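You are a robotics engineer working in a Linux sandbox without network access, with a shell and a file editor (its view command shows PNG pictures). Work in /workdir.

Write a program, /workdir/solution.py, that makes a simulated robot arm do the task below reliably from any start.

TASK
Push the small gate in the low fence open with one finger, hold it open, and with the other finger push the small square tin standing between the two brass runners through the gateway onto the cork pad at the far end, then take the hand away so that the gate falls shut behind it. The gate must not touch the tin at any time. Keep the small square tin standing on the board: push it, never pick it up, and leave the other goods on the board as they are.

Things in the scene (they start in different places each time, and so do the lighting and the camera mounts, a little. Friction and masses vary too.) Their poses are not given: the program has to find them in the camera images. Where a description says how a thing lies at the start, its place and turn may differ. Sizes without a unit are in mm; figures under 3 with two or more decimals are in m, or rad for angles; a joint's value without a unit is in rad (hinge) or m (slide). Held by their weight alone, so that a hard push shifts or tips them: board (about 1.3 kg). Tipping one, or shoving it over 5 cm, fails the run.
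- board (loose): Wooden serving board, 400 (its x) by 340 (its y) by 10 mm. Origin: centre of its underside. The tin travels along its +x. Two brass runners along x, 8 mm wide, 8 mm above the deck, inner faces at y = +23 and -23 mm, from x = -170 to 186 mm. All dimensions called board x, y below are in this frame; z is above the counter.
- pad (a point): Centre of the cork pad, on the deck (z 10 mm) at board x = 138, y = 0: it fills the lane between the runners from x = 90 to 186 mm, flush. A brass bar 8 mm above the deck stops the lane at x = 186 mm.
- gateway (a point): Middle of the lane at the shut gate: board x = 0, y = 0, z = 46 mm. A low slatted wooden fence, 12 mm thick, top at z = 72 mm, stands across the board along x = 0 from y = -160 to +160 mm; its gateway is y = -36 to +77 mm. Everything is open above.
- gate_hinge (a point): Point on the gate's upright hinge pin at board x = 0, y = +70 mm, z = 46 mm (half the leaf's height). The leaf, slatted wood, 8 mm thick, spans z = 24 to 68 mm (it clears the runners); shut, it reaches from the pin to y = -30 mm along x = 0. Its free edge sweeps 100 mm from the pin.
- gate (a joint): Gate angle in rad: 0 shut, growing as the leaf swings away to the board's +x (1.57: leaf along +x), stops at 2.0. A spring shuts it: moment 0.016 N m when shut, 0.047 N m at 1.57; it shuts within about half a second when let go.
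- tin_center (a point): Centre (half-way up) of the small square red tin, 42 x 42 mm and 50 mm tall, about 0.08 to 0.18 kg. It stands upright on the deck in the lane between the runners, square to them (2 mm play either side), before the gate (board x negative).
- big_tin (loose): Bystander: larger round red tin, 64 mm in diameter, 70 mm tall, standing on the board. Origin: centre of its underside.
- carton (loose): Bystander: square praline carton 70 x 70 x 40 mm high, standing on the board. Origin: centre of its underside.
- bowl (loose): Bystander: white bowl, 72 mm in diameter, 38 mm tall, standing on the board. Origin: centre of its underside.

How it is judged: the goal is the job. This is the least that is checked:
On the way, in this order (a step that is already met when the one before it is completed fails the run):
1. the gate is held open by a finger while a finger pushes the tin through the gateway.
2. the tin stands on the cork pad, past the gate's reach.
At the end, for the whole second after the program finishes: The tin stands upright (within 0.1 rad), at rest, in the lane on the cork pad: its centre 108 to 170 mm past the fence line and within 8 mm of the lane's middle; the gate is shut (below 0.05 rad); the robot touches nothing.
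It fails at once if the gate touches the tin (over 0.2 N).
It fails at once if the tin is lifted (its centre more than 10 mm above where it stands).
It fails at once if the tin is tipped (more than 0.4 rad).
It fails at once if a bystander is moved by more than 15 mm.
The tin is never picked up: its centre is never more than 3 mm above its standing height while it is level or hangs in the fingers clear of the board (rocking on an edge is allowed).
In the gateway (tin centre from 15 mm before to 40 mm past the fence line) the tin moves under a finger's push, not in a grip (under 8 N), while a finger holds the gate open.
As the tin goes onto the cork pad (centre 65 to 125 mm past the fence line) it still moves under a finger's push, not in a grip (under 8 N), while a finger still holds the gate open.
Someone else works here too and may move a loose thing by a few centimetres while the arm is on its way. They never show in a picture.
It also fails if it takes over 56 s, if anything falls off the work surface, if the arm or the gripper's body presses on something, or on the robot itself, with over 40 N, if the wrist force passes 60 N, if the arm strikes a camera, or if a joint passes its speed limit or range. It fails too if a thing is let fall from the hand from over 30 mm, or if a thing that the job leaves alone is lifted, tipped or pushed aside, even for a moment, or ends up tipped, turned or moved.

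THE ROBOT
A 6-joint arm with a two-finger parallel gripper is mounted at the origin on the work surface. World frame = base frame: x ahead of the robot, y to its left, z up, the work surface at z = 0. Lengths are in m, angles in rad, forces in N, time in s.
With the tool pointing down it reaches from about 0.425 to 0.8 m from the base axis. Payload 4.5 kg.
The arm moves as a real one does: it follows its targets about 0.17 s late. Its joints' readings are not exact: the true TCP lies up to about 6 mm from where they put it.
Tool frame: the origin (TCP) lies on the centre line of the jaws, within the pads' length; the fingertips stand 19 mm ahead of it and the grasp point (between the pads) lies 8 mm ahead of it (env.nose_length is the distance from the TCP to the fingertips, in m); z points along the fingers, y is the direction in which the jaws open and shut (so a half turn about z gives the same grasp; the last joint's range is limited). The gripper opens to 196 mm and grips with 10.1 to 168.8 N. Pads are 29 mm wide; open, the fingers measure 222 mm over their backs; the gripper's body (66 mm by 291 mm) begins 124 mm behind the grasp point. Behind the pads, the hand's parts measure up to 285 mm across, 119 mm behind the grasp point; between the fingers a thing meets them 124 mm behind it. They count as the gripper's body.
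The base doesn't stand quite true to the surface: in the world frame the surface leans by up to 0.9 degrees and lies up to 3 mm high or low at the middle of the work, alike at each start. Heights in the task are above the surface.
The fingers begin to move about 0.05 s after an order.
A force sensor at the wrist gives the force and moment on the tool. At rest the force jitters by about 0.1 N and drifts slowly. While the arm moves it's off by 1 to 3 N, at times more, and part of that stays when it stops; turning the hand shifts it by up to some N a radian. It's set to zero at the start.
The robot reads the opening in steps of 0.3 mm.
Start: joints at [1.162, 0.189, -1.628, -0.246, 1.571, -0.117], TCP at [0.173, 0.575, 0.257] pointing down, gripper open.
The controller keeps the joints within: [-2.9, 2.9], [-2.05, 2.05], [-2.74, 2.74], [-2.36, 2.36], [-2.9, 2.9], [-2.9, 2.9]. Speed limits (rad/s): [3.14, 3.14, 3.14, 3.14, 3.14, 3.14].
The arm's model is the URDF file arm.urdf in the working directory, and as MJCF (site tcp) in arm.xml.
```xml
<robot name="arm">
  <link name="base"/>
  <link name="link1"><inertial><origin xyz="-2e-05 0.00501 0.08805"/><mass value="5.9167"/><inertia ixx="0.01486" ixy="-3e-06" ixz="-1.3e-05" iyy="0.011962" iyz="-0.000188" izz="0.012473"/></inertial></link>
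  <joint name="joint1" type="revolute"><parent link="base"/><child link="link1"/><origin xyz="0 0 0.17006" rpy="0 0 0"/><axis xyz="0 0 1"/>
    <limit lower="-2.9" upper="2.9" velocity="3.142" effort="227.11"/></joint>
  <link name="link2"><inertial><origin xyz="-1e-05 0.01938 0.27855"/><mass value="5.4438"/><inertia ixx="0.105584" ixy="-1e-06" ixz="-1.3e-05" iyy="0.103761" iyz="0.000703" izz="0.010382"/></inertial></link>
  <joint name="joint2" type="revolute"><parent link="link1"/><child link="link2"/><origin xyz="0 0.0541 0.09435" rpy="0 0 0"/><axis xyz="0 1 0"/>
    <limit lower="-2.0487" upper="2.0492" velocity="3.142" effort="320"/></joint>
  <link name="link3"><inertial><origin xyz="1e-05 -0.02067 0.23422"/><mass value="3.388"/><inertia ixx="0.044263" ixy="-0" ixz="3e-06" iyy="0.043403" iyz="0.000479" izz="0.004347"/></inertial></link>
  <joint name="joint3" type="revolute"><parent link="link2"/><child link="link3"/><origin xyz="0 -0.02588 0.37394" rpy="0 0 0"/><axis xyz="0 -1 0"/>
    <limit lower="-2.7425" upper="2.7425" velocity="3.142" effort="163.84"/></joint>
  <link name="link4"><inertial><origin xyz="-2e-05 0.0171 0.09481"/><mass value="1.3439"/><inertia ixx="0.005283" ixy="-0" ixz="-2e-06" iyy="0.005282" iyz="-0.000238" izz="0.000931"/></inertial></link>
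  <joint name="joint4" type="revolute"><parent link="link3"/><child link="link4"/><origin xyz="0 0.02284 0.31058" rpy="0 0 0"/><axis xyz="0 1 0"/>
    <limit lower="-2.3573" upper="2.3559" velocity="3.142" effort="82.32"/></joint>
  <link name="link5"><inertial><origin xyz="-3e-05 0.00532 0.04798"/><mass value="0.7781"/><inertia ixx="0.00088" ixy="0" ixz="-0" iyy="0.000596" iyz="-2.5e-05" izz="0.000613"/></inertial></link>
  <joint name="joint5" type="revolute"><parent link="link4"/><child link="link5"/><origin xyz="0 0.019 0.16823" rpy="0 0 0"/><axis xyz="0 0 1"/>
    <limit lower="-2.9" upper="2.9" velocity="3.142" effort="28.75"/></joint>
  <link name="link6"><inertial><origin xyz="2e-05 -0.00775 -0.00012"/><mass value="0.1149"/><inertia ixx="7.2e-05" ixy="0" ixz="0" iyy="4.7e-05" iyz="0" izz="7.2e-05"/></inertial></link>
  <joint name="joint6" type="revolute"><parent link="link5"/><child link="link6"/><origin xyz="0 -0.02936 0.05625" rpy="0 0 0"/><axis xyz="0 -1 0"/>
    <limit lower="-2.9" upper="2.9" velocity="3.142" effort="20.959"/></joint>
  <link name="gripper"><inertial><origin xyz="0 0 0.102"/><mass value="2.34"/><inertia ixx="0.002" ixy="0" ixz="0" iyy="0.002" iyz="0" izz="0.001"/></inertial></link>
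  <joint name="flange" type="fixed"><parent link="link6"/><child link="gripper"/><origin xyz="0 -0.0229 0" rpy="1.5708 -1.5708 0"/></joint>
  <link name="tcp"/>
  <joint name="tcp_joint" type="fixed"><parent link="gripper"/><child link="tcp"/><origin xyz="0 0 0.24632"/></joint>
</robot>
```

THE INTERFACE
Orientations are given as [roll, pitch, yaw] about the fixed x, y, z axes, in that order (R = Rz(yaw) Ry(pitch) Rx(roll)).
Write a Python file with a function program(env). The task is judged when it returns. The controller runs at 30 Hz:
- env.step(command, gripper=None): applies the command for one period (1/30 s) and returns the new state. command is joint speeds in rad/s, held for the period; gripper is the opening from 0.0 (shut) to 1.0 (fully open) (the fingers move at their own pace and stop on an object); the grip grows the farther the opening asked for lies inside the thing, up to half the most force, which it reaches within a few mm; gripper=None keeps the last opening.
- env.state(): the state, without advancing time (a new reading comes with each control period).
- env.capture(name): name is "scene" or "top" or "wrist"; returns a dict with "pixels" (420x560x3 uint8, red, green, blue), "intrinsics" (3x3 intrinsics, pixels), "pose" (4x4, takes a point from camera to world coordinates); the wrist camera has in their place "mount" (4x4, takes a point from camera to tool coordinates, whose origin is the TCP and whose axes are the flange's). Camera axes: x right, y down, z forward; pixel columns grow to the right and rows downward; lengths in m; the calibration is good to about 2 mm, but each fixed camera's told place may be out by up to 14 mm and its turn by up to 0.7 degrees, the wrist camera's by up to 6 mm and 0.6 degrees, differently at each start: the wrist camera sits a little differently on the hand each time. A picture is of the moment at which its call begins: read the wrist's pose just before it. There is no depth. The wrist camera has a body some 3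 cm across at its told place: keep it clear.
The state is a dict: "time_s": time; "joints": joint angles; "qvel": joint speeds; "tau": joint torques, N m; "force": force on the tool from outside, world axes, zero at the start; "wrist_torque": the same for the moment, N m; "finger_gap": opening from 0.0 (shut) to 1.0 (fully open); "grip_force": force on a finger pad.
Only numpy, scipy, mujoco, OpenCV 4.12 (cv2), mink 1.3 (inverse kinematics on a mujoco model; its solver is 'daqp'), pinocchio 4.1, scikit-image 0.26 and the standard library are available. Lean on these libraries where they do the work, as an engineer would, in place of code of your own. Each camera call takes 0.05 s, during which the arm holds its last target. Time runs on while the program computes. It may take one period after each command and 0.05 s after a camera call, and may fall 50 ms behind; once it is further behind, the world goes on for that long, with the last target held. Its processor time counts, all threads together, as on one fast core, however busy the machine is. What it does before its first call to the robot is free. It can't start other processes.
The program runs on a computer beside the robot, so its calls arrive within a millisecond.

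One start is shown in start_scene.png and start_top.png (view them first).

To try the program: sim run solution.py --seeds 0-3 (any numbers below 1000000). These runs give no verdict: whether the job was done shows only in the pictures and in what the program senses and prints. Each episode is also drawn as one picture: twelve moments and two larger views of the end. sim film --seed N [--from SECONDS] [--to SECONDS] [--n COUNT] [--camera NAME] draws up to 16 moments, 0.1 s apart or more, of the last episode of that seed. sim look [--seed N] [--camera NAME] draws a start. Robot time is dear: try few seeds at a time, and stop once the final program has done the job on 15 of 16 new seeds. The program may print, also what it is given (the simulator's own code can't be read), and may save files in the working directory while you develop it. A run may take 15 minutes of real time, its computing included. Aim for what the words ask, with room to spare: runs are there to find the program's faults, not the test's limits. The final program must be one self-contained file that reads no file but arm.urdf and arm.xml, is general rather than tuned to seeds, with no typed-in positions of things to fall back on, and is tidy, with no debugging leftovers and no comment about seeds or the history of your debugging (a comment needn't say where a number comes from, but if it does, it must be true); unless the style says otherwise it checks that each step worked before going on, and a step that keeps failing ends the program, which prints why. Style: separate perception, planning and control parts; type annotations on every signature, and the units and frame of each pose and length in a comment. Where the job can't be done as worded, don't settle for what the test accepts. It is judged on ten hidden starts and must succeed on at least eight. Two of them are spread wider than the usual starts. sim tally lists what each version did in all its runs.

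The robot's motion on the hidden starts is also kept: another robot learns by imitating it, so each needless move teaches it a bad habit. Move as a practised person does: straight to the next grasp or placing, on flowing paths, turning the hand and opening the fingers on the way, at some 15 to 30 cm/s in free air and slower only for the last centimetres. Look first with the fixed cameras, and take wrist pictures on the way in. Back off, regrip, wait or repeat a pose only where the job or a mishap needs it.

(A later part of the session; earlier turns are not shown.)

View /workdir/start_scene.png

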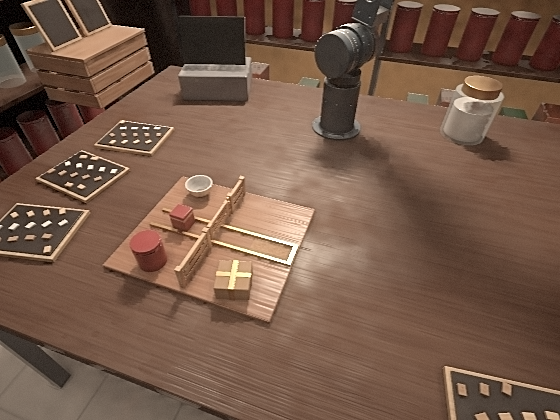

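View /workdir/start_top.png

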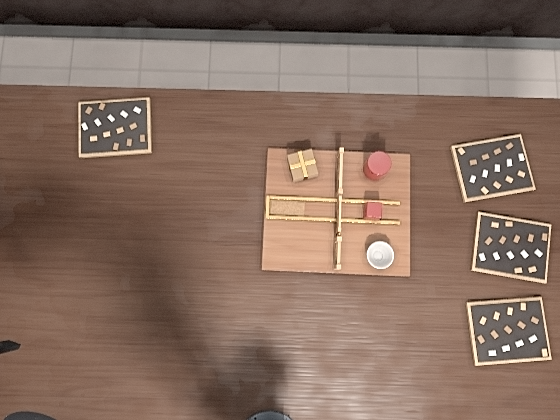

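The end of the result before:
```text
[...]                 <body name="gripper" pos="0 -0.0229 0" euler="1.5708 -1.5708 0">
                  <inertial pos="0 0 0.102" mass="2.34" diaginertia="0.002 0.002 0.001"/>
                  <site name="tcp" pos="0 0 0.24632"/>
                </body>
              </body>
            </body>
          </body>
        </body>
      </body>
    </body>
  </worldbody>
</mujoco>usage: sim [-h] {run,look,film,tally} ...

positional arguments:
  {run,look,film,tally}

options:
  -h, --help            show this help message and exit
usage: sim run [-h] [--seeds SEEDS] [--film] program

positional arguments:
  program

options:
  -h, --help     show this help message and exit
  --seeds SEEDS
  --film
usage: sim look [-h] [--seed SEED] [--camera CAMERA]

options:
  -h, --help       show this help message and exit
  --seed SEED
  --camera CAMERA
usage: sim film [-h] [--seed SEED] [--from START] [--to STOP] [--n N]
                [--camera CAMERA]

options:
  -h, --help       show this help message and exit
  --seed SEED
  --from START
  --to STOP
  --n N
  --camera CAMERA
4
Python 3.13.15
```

```bash
cd /workdir; for s in 0 1 2 3 4 5; do sim look --seed $s; done; sim look --seed 0 --camera wrist; ls pics; sim tally
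```

```text
picture: /workdir/pics/look_1.png
picture: /workdir/pics/look_2.png
picture: /workdir/pics/look_3.png
picture: /workdir/pics/look_4.png
picture: /workdir/pics/look_5.png
picture: /workdir/pics/look_6.png
picture: /workdir/pics/look_7.png
look_1.png
look_2.png
look_3.png
look_4.png
look_5.png
look_6.png
look_7.png
no runs yet
```

```bash
cd /workdir; for s in 0 1 2 3 4 5 6 7 8 9 10 11; do sim look --seed $s --camera top; done; python -c "
import cv2,glob,numpy as np
for i in range(1,20): print(i,cv2.imread(f'pics/look_{i}.png').shape)
im=[cv2.imread(f'pics/look_{i}.png') for i in range(8,20)]
cv2.imwrite('m.png',np.vstack([np.hstack(im[i:i+3]) for i in (0,3,6,9)]))
"
```

View /workdir/m.png

View /workdir/pics/look_1.png

View /workdir/pics/look_7.png

```text
picture: /workdir/pics/look_8.png
picture: /workdir/pics/look_9.png
picture: /workdir/pics/look_10.png
picture: /workdir/pics/look_11.png
picture: /workdir/pics/look_12.png
picture: /workdir/pics/look_13.png
picture: /workdir/pics/look_14.png
picture: /workdir/pics/look_15.png
picture: /workdir/pics/look_16.png
picture: /workdir/pics/look_17.png
picture: /workdir/pics/look_18.png
picture: /workdir/pics/look_19.png
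1 (420, 560, 3)
2 (420, 560, 3)
3 (420, 560, 3)
4 (420, 560, 3)
5 (420, 560, 3)
6 (420, 560, 3)
7 (420, 560, 3)
8 (420, 560, 3)
9 (420, 560, 3)
10 (420, 560, 3)
11 (420, 560, 3)
12 (420, 560, 3)
13 (420, 560, 3)
14 (420, 560, 3)
15 (420, 560, 3)
16 (420, 560, 3)
17 (420, 560, 3)
18 (420, 560, 3)
19 (420, 560, 3)
```

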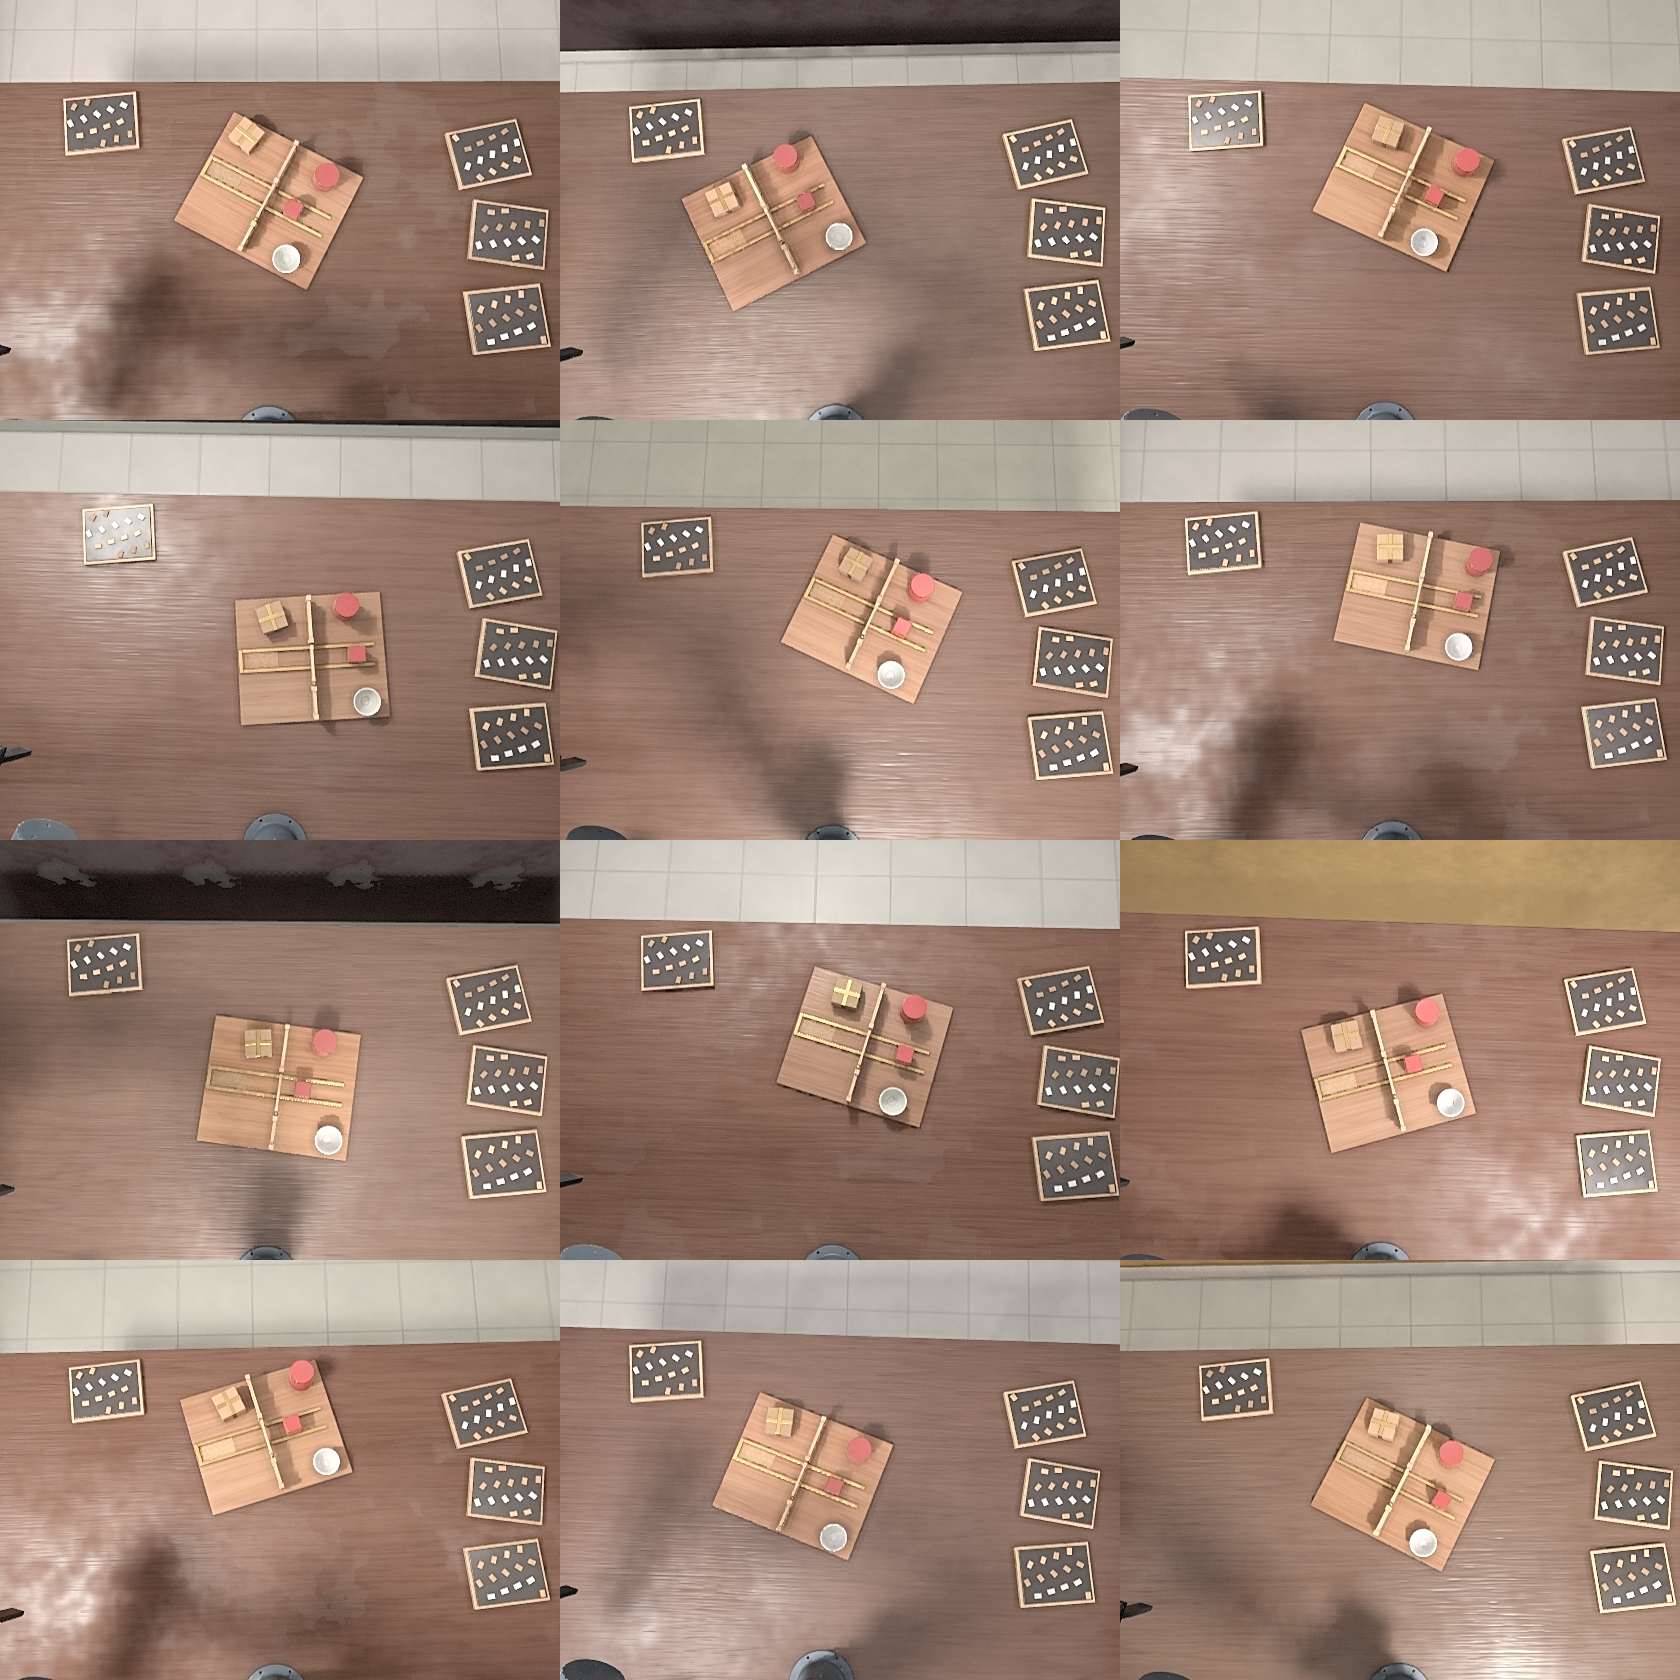

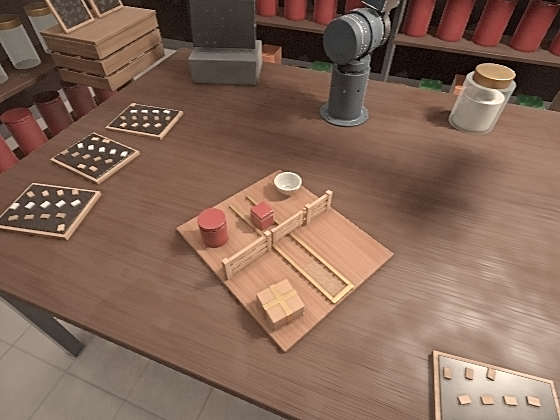

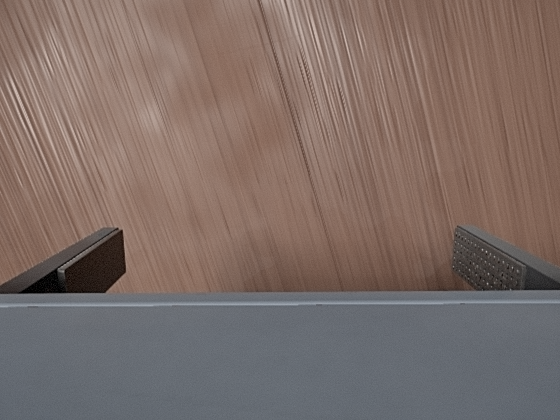

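```bash
cd /workdir; mkdir -p dev data; cat > dev/probe.py <<'E'
import numpy as np, mujoco, pickle
from scipy.spatial.transform import Rotation as Ro
m=mujoco.MjModel.from_xml_path('arm.xml'); d=mujoco.MjData(m)
def fk(q):
    d.qpos[:]=q; mujoco.mj_kinematics(m,d); mujoco.mj_comPos(m,d)
    T=np.eye(4); T[:3,:3]=d.site_xmat[0].reshape(3,3); T[:3,3]=d.site_xpos[0]; return T
def ik(q,p,R):
    q=q.copy()
    for i in range(30):
        T=fk(q); J=np.zeros((6,6)); mujoco.mj_jacSite(m,d,J[:3],J[3:],0)
        e=np.r_[p-T[:3,3],Ro.from_matrix(R@T[:3,:3].T).as_rotvec()]
        if np.abs(e).max()<1e-6: break
        q+=np.linalg.solve(J,e)
    return q
def program(env):
    np.set_printoptions(precision=4,suppress=True)
    out=[];log=[]
    def cap(n):
        s=env.state(); c=env.capture(n); c.update(name=n,state=s,T=fk(s['joints'])); out.append(c); return c
    for n in ('top','scene','wrist'):
        c=cap(n); print(n,c['intrinsics'],c.get('pose',c.get('mount')))
    s=env.state(); print(s, env.nose_length); q=np.array(s['joints']); T=fk(q); print(T)
    yaw=np.arctan2(T[1,1],T[0,1]); p=T[:3,3].copy(); print(yaw)
    def Rm(a): 
        y=np.array([np.cos(a),np.sin(a),0]); z=np.array([0,0,-1.]); return np.c_[np.cross(y,z),y,z]
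    def go(p1,a1,dur,g,caps=()):
        nonlocal q,p,yaw
        n=int(dur*30)
        for i in range(1,n+1):
            u=i/n; u=u*u*(3-2*u)
            qn=ik(q,p+(np.array(p1)-p)*u,Rm(yaw+(a1-yaw)*u))
            s=env.step((qn-q)*30,g); q=qn; log.append((s,q,g))
            if i in caps: cap('wrist')
        p=np.array(p1,float); yaw=a1
    a=np.radians(80); a=a+np.pi*np.round((yaw-a)/np.pi)
    go([.58,-.04,.25],a,3,1.,(60,75)); go(p,a,.5,1.); cap('wrist'); cap('scene');cap('top')
    go([.58,-.04,.13],a,1,.6,(15,)); go(p,a,.7,.6); cap('wrist'); cap('scene')
    go(p,a+1.2,1.5,.25);go(p,yaw,.5,.25); cap('wrist'); cap('scene')
    go(p,yaw,1.2,1.);cap('wrist'); cap('scene')
    pickle.dump((out,log),open('data/probe.pkl','wb'))
E
sim run dev/probe.py --seeds 0
```

```text
seed 0: ran (10.45 s)
  peaks (forces smoothed over 0.04 s; joint_speed as a share of its limit): {'wrist_N': 2.99, 'joint_speed': 0.37}
  printed:
    top [[443.549    0.     284.4793]
     [  0.     443.549  209.2105]
     [  0.       0.       1.    ]] [[-0.013  -0.9922  0.1236  0.4498]
     [-0.9999  0.0121 -0.0077 -0.0334]
     [ 0.0062 -0.1237 -0.9923  1.1936]
     [ 0.      0.      0.      1.    ]]
    scene [[337.0895   0.     277.8352]
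     [  0.     337.0895 214.4973]
     [  0.       0.       1.    ]] [[-0.3539  0.6819 -0.6401  1.0867]
     [ 0.9352  0.2659 -0.2337  0.1607]
     [ 0.0109 -0.6813 -0.7319  0.6466]
     [ 0.      0.      0.      1.    ]]
    wrist [[421.0068   0.     279.446 ]
     [  0.     421.0068 206.7643]
     [  0.       0.       1.    ]] [[ 0.0004 -0.9799 -0.1993  0.0719]
     [ 1.      0.0003  0.0008 -0.0043]
     [-0.0007 -0.1993  0.9799 -0.227 ]
     [ 0.      0.      0.      1.    ]]
    {'time_s': 0.15, 'joints': array([ 1.162 ,  0.1888, -1.6288, -0.2456,  1.5708, -0.117 ]), 'qvel': array([-0.0012,  0.002 ,  0.0004, -0.0007, -0.0018, -0.0015]), 'tau': array([ -0.1826, -42.764 ,  29.2402,  -8.1869,   0.0127,   0.0305]), 'force': array([ 0.0324,  0.0631, -0.0399]), 'wrist_torque': array([ 0.0049, -0.0017, -0.0016]), 'grip_force': 0.0, 'finger_gap': 0.999236641221374} 0.019
    [[ 0.2877  0.9577 -0.0005  0.1724]
     [ 0.9577 -0.2877 -0.0011  0.5743]
     [-0.0012 -0.0002 -1.      0.257 ]
     [ 0.      0.      0.      1.    ]]
    -0.2917978525369005
seed 0 drawn, picture: /workdir/pics/film_1_0.png
1 run
```

```bash
cd /workdir; python -c "
import pickle,cv2,numpy as np
out,log=pickle.load(open('data/probe.pkl','rb'))
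w=[c for c in out if c['name']=='wrist'][1:]+[c for c in out if c['name']=='scene'][1:]+[c for c in out if c['name']=='top'][1:]
im=[c['pixels'][...,::-1] for c in w]; print(len(im))
cv2.imwrite('m.png',np.vstack([np.hstack(im[i:i+3]) for i in (0,3,6,9)]))
for s,q,g in log[::4]: print(round(s['time_s'],3),g,round(s['finger_gap'],3),np.round(s['joints']-q,4),np.round(s['qvel'][[0,5]],3),np.round(s['force'],2))
"
```

View /workdir/m.png

```text
12
0.183 1.0 0.999 [ 0.0004  0.0012  0.0024  0.0023  0.     -0.0002] [-0.002 -0.001] [ 0.08  0.13 -0.01]
0.317 1.0 0.999 [ 0.0086  0.0099  0.0134  0.0039  0.     -0.0036] [-0.024 -0.001] [-0.63  0.49  0.33]
0.45 1.0 0.999 [ 0.021   0.0232  0.0293  0.0056  0.     -0.0078] [-0.1    0.037] [-0.45  0.93  0.36]
0.583 1.0 0.999 [ 0.0339  0.0359  0.0436  0.007   0.     -0.0111] [-0.182  0.062] [-2.12  1.13 -0.91]
0.717 1.0 0.999 [ 0.047   0.0462  0.0541  0.0069  0.     -0.0127] [-0.266  0.078] [-1.29  0.2  -0.31]
0.85 1.0 0.999 [ 0.0606  0.0536  0.0602  0.0054  0.     -0.0125] [-0.347  0.08 ] [-0.   -0.51  0.12]
0.983 1.0 0.999 [ 0.0745  0.0578  0.0616  0.0026  0.     -0.0103] [-0.433  0.068] [-1.08 -0.15 -1.32]
1.117 1.0 0.999 [ 0.0883  0.0582  0.0588 -0.0007  0.     -0.0063] [-0.519  0.05 ] [-0.89  1.24 -0.09]
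1.25 1.0 0.999 [ 0.1015  0.0544  0.0521 -0.0043  0.     -0.0011] [-0.603  0.022] [-0.3   0.39 -0.01]
1.383 1.0 0.999 [ 0.1131  0.0461  0.0425 -0.0068  0.      0.0048] [-0.68   0.002] [1.2  2.12 0.18]
1.517 1.0 0.999 [ 0.122   0.0338  0.0306 -0.0063  0.      0.0103] [-0.741 -0.048] [ 1.29  1.44 -0.44]
1.65 1.0 0.999 [ 0.127   0.0181  0.0174 -0.0039  0.      0.0129] [-0.781 -0.067] [1.05 0.86 1.27]
1.783 1.0 0.999 [ 0.1273  0.0005  0.0035 -0.0003  0.      0.0126] [-0.796 -0.072] [-1.34  0.55 -0.67]
1.917 1.0 0.999 [ 0.1229 -0.0182 -0.0111  0.0046  0.      0.0095] [-0.78  -0.059] [ 2.21 -0.62  0.74]
2.05 1.0 0.999 [ 0.1144 -0.0346 -0.0252  0.0074  0.      0.0041] [-0.737 -0.031] [ 2.98 -0.43  0.31]
2.233 1.0 0.999 [ 0.0726 -0.0352 -0.0276  0.0054 -0.0003 -0.0023] [-0.53  -0.001] [ 3.6  -3.71  0.43]
2.367 1.0 0.999 [ 0.0804 -0.0508 -0.043   0.0059 -0.0003 -0.0096] [-0.492  0.045] [-0.14 -0.19 -0.65]
2.5 1.0 0.999 [ 0.0743 -0.0572 -0.0515  0.0037 -0.0003 -0.0147] [-0.486  0.082] [ 0.56 -1.17 -0.69]
2.633 1.0 0.999 [ 0.0624 -0.057  -0.0544  0.0007 -0.0003 -0.0178] [-0.42   0.105] [ 1.53 -1.91 -0.2 ]
2.817 1.0 0.999 [ 0.0365 -0.0401 -0.0403 -0.0021 -0.0003 -0.0143] [-0.24   0.081] [ 1.65 -1.66 -0.29]
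2.95 1.0 0.999 [ 0.0339 -0.0398 -0.0417 -0.0049 -0.0003 -0.0157] [-0.223  0.098] [ 1.94 -1.28  0.77]
3.083 1.0 0.999 [ 0.0245 -0.0301 -0.0326 -0.0046 -0.0003 -0.0127] [-0.181  0.086] [ 2.25 -0.79  0.53]
3.217 1.0 0.999 [ 0.013  -0.0164 -0.0179 -0.003  -0.0003 -0.0073] [-0.109  0.058] [ 1.46 -3.05  0.35]
3.35 1.0 0.999 [ 0.0035 -0.0045 -0.0045 -0.0012 -0.0003 -0.0021] [-0.038  0.022] [ 1.33 -2.73 -0.04]
3.483 1.0 0.999 [ 0.0009 -0.0011 -0.0005 -0.0006 -0.0001 -0.0005] [-0.009  0.005] [ 0.97 -1.27 -0.09]
3.617 1.0 0.999 [ 0.0004 -0.0004  0.0004 -0.0004 -0.     -0.0001] [-0.003  0.002] [ 0.82 -1.32 -0.27]
3.75 1.0 0.999 [ 0.0002 -0.0002  0.0007 -0.0004 -0.     -0.    ] [-0.002  0.003] [ 0.91 -1.27 -0.36]
4.033 0.6 0.946 [ 0.     -0.0042  0.0148  0.018  -0.      0.    ] [0.002 0.002] [ 0.61 -1.13  0.59]
4.167 0.6 0.803 [ 0.     -0.0132  0.0379  0.0486 -0.     -0.    ] [-0.  0.] [ 1.09 -2.18  1.16]
4.3 0.6 0.654 [ 0.     -0.0229  0.053   0.0741 -0.      0.    ] [-0.001  0.002] [ 1.52 -1.8   0.91]
4.483 0.6 0.6 [-0.     -0.0232  0.0418  0.0645  0.      0.    ] [-0.001 -0.001] [ 1.19 -0.91 -2.53]
4.617 0.6 0.6 [-0.     -0.0344  0.0489  0.0823 -0.     -0.    ] [ 0.002 -0.001] [ 1.2  -1.85  0.78]
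4.75 0.6 0.6 [-0.     -0.0355  0.0417  0.0765  0.     -0.    ] [0.004 0.001] [ 0.74 -2.54  0.17]
4.883 0.6 0.6 [-0.     -0.0256  0.0265  0.0522  0.      0.    ] [ 0.    -0.001] [ 1.59 -2.13 -0.49]
5.017 0.6 0.6 [-0.     -0.0085  0.0092  0.0183  0.      0.    ] [0. 0.] [ 1.38 -1.86 -1.65]
5.15 0.6 0.6 [-0.     -0.0019  0.0029  0.0041  0.     -0.    ] [0.002 0.002] [ 0.58 -1.74 -0.75]
5.283 0.6 0.6 [-0.     -0.0006  0.0015  0.0006  0.      0.    ] [-0.001  0.002] [ 1.16 -1.73 -0.04]
5.417 0.6 0.6 [-0.     -0.0003  0.0011 -0.0001 -0.     -0.    ] [-0.001 -0.   ] [ 1.04 -1.51 -0.12]
5.55 0.6 0.6 [-0.     -0.0002  0.0009 -0.0003  0.      0.    ] [0.001 0.   ] [ 1.1  -1.65  0.2 ]
5.783 0.25 0.6 [-0.     -0.0001  0.0008 -0.0004 -0.      0.0017] [-0.  0.] [ 1.1  -1.72  0.01]
5.917 0.25 0.513 [-0.     -0.      0.0008 -0.0004  0.      0.0369] [-0.001 -0.134] [ 1.37 -1.84  0.14]
6.05 0.25 0.367 [-0.     -0.      0.0008 -0.0004  0.      0.0847] [-0.002 -0.41 ] [ 1.14 -1.34  0.03]
6.183 0.25 0.26 [-0.     -0.      0.0008 -0.0004  0.      0.1281] [-0.    -0.697] [ 1.02 -1.42  0.57]
6.317 0.25 0.251 [-0.     -0.      0.0008 -0.0004 -0.      0.1608] [ 0.    -0.925] [ 0.32 -1.66  0.63]
6.45 0.25 0.249 [-0.     -0.      0.0008 -0.0004  0.      0.1817] [ 1.000e-03 -1.083e+00] [ 1.01 -0.59 -0.26]
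6.583 0.25 0.249 [-0.     -0.      0.0008 -0.0004  0.      0.1904] [ 0.    -1.166] [ 0.3  -1.25 -0.22]
6.717 0.25 0.249 [-0.     -0.      0.0008 -0.0004 -0.      0.1869] [ 0.   -1.17] [ 1.55 -1.04  0.65]
6.85 0.25 0.249 [-0.     -0.      0.0008 -0.0004  0.      0.1711] [-0.    -1.098] [ 1.64 -0.45  0.7 ]
6.983 0.25 0.249 [-0.     -0.      0.0008 -0.0004 -0.      0.1431] [ 0.001 -0.958] [ 0.69 -0.06  0.25]
7.117 0.25 0.249 [-0.     -0.      0.0008 -0.0004 -0.      0.1029] [ 0.001 -0.736] [0.16 0.5  0.48]
7.25 0.25 0.249 [-0.     -0.      0.0008 -0.0004  0.      0.0504] [ 0.001 -0.44 ] [ 0.33  0.16 -0.75]
7.383 0.25 0.249 [-0.     -0.      0.0008 -0.0004 -0.      0.0135] [-0.001 -0.143] [ 0.33 -0.12  0.04]
7.517 0.25 0.249 [-0.     -0.      0.0008 -0.0004 -0.      0.0033] [-0.002 -0.034] [ 0.54 -0.1  -0.13]
7.65 0.25 0.249 [-0.     -0.      0.0008 -0.0004  0.      0.0008] [ 0.002 -0.008] [ 0.55 -0.06 -0.11]
7.883 1.0 0.249 [-0.     -0.      0.0008 -0.0004 -0.      0.0001] [-0.    -0.002] [ 0.6  -0.08 -0.1 ]
8.017 1.0 0.337 [-0.     -0.      0.0008 -0.0004 -0.      0.    ] [ 0.001 -0.004] [ 0.57  0.04 -0.03]
8.15 1.0 0.483 [-0.     -0.      0.0008 -0.0004  0.      0.    ] [-0.001 -0.002] [ 0.58  0.21 -0.1 ]
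8.283 1.0 0.634 [-0.     -0.      0.0008 -0.0004 -0.      0.    ] [-0.001 -0.003] [ 0.54  0.08 -0.13]
8.417 1.0 0.784 [-0.     -0.      0.0008 -0.0004  0.      0.    ] [0.001 0.001] [ 0.57  0.12 -0.11]
8.55 1.0 0.935 [-0.     -0.      0.0008 -0.0004  0.      0.    ] [-0.002 -0.001] [ 0.44  0.09 -0.11]
8.683 1.0 0.996 [-0.     -0.      0.0008 -0.0004  0.      0.    ] [-0.    -0.001] [ 0.56  0.05 -0.15]
8.817 1.0 0.999 [-0.     -0.      0.0008 -0.0004 -0.      0.    ] [-0.001 -0.   ] [ 0.51  0.1  -0.23]
8.95 1.0 0.999 [-0.     -0.      0.0008 -0.0004 -0.      0.    ] [-0.001 -0.   ] [ 0.52  0.11 -0.08]
```

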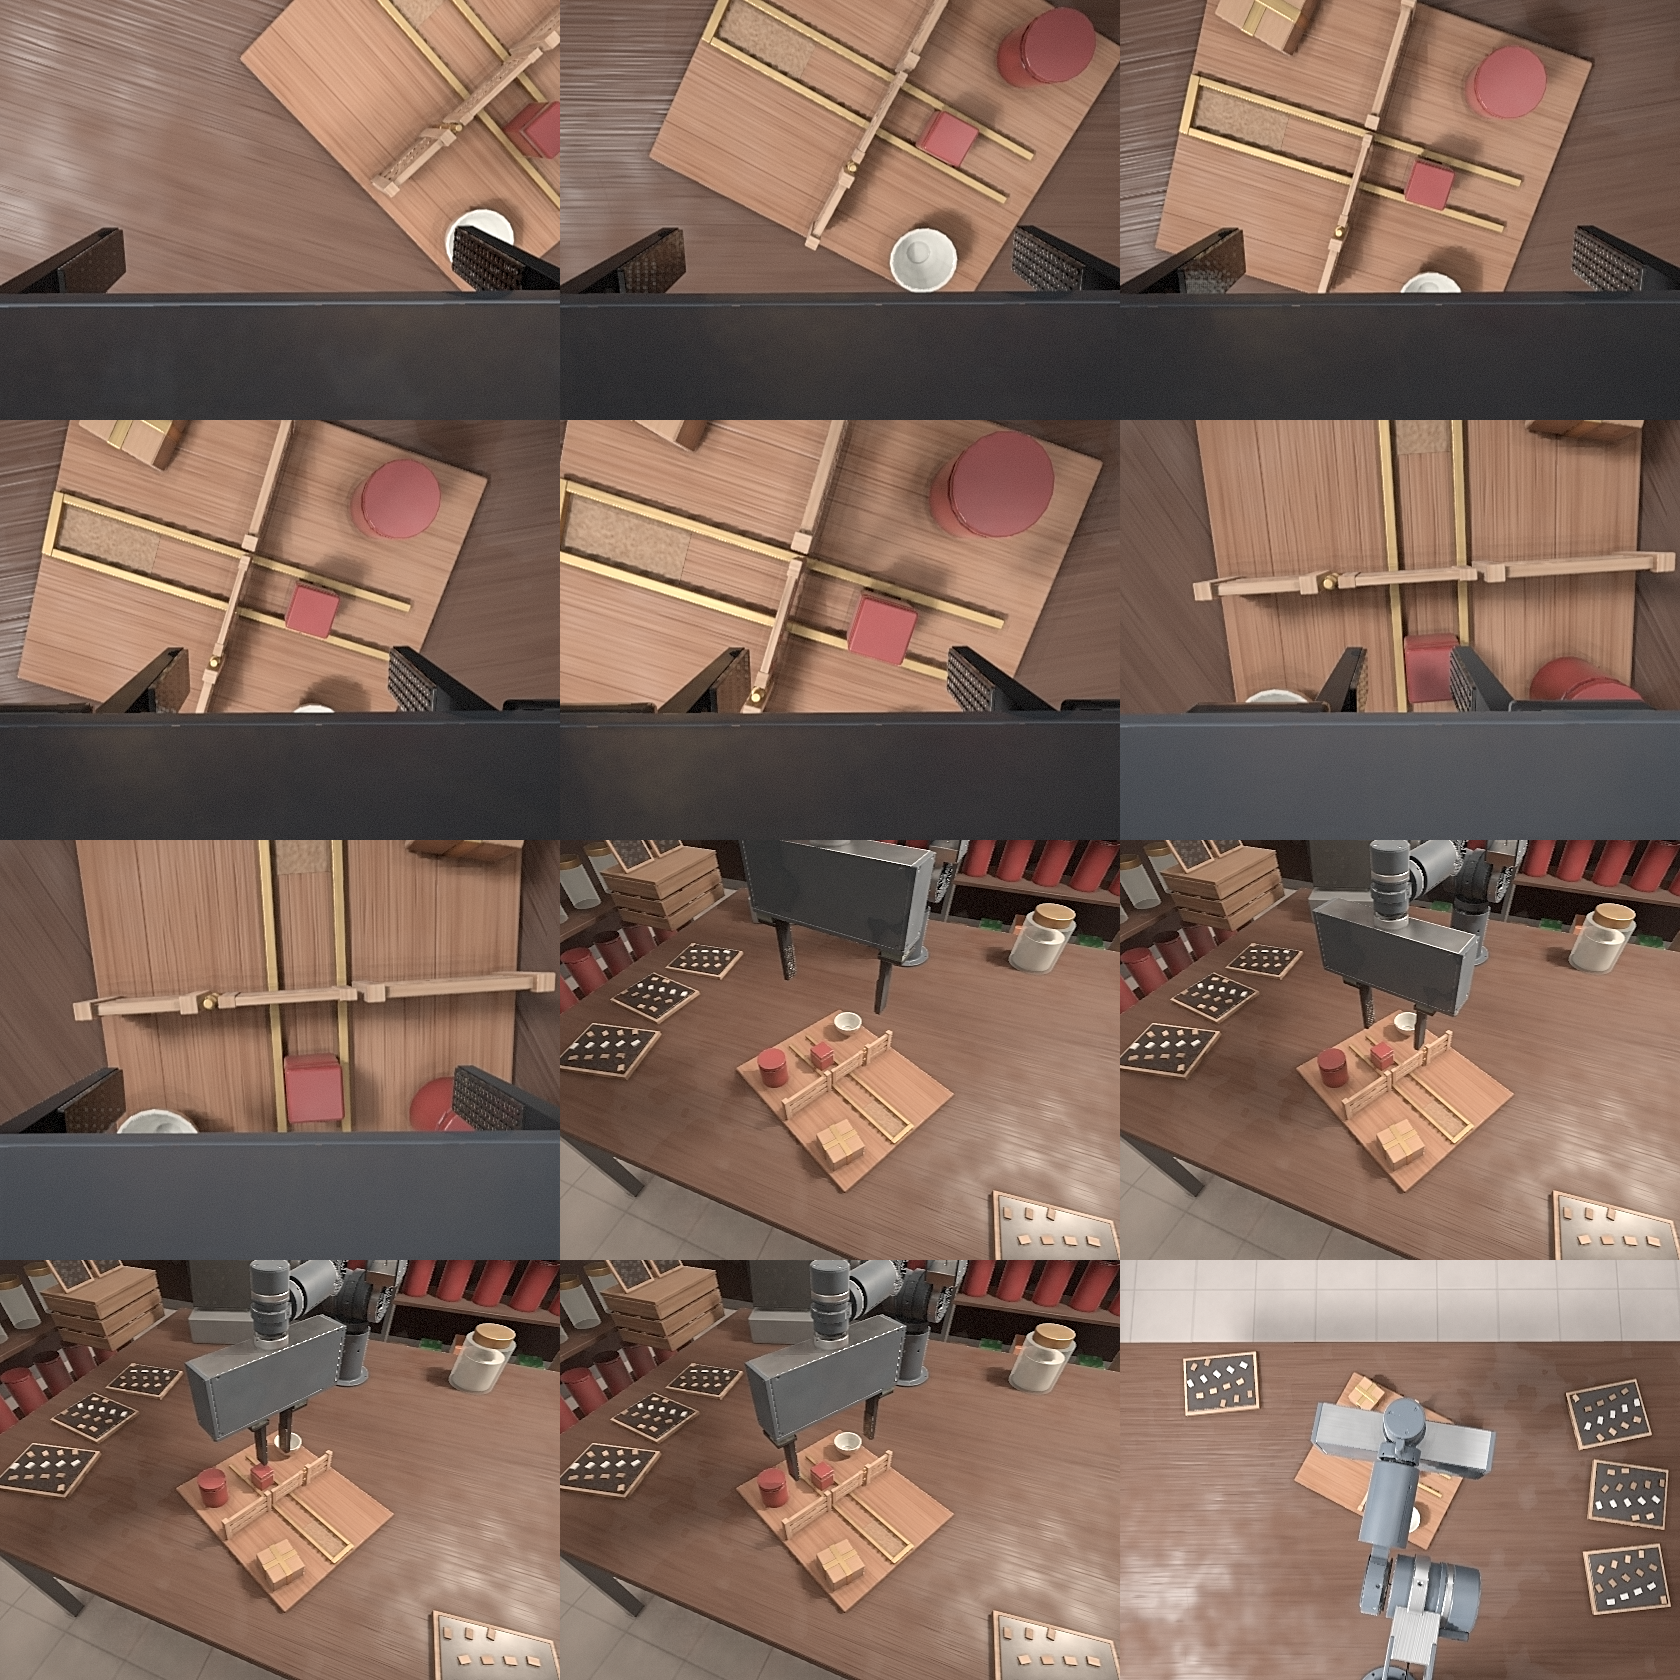

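```bash
cd /workdir; cat > dev/z.py <<'E'
import pickle,cv2,numpy as np
out,log=pickle.load(open('data/probe.pkl','rb'))
w=[c for c in out if c['name']=='wrist']
def pr(c,P):
    M=np.linalg.inv(c['mount']); p=(c['intrinsics']@(M[:3,:3]@np.array(P).T+M[:3,3:])).T; return p[:,:2]/p[:,2:]
rows=[]
for i in (0,3,5,6):
    c=w[i]; im=cv2.resize(c['pixels'][200:310,:,::-1],None,fx=3.5,fy=3.5,interpolation=cv2.INTER_CUBIC)
    im=(255*(im/255.)**.7).astype(np.uint8)
    g=c['state']['finger_gap']*.098
    P=[(x,s*y,.019) for x in(-.0145,.0145) for y in (g,g+.013) for s in (1,-1)]
    for p in pr(c,P): cv2.circle(im,(int((p[0]+.5)*3.5),int((p[1]-199.5)*3.5)),2,(0,255,0),-1)
    rows.append(im)
cv2.imwrite('m.png',np.vstack(rows))
cv2.imwrite('m2.png',np.vstack([cv2.resize(w[i]['pixels'][:300,:,::-1],None,fx=3,fy=3,interpolation=cv2.INTER_CUBIC) for i in (5,7)]))
E
python dev/z.py
```

View /workdir/m.png

View /workdir/m2.png

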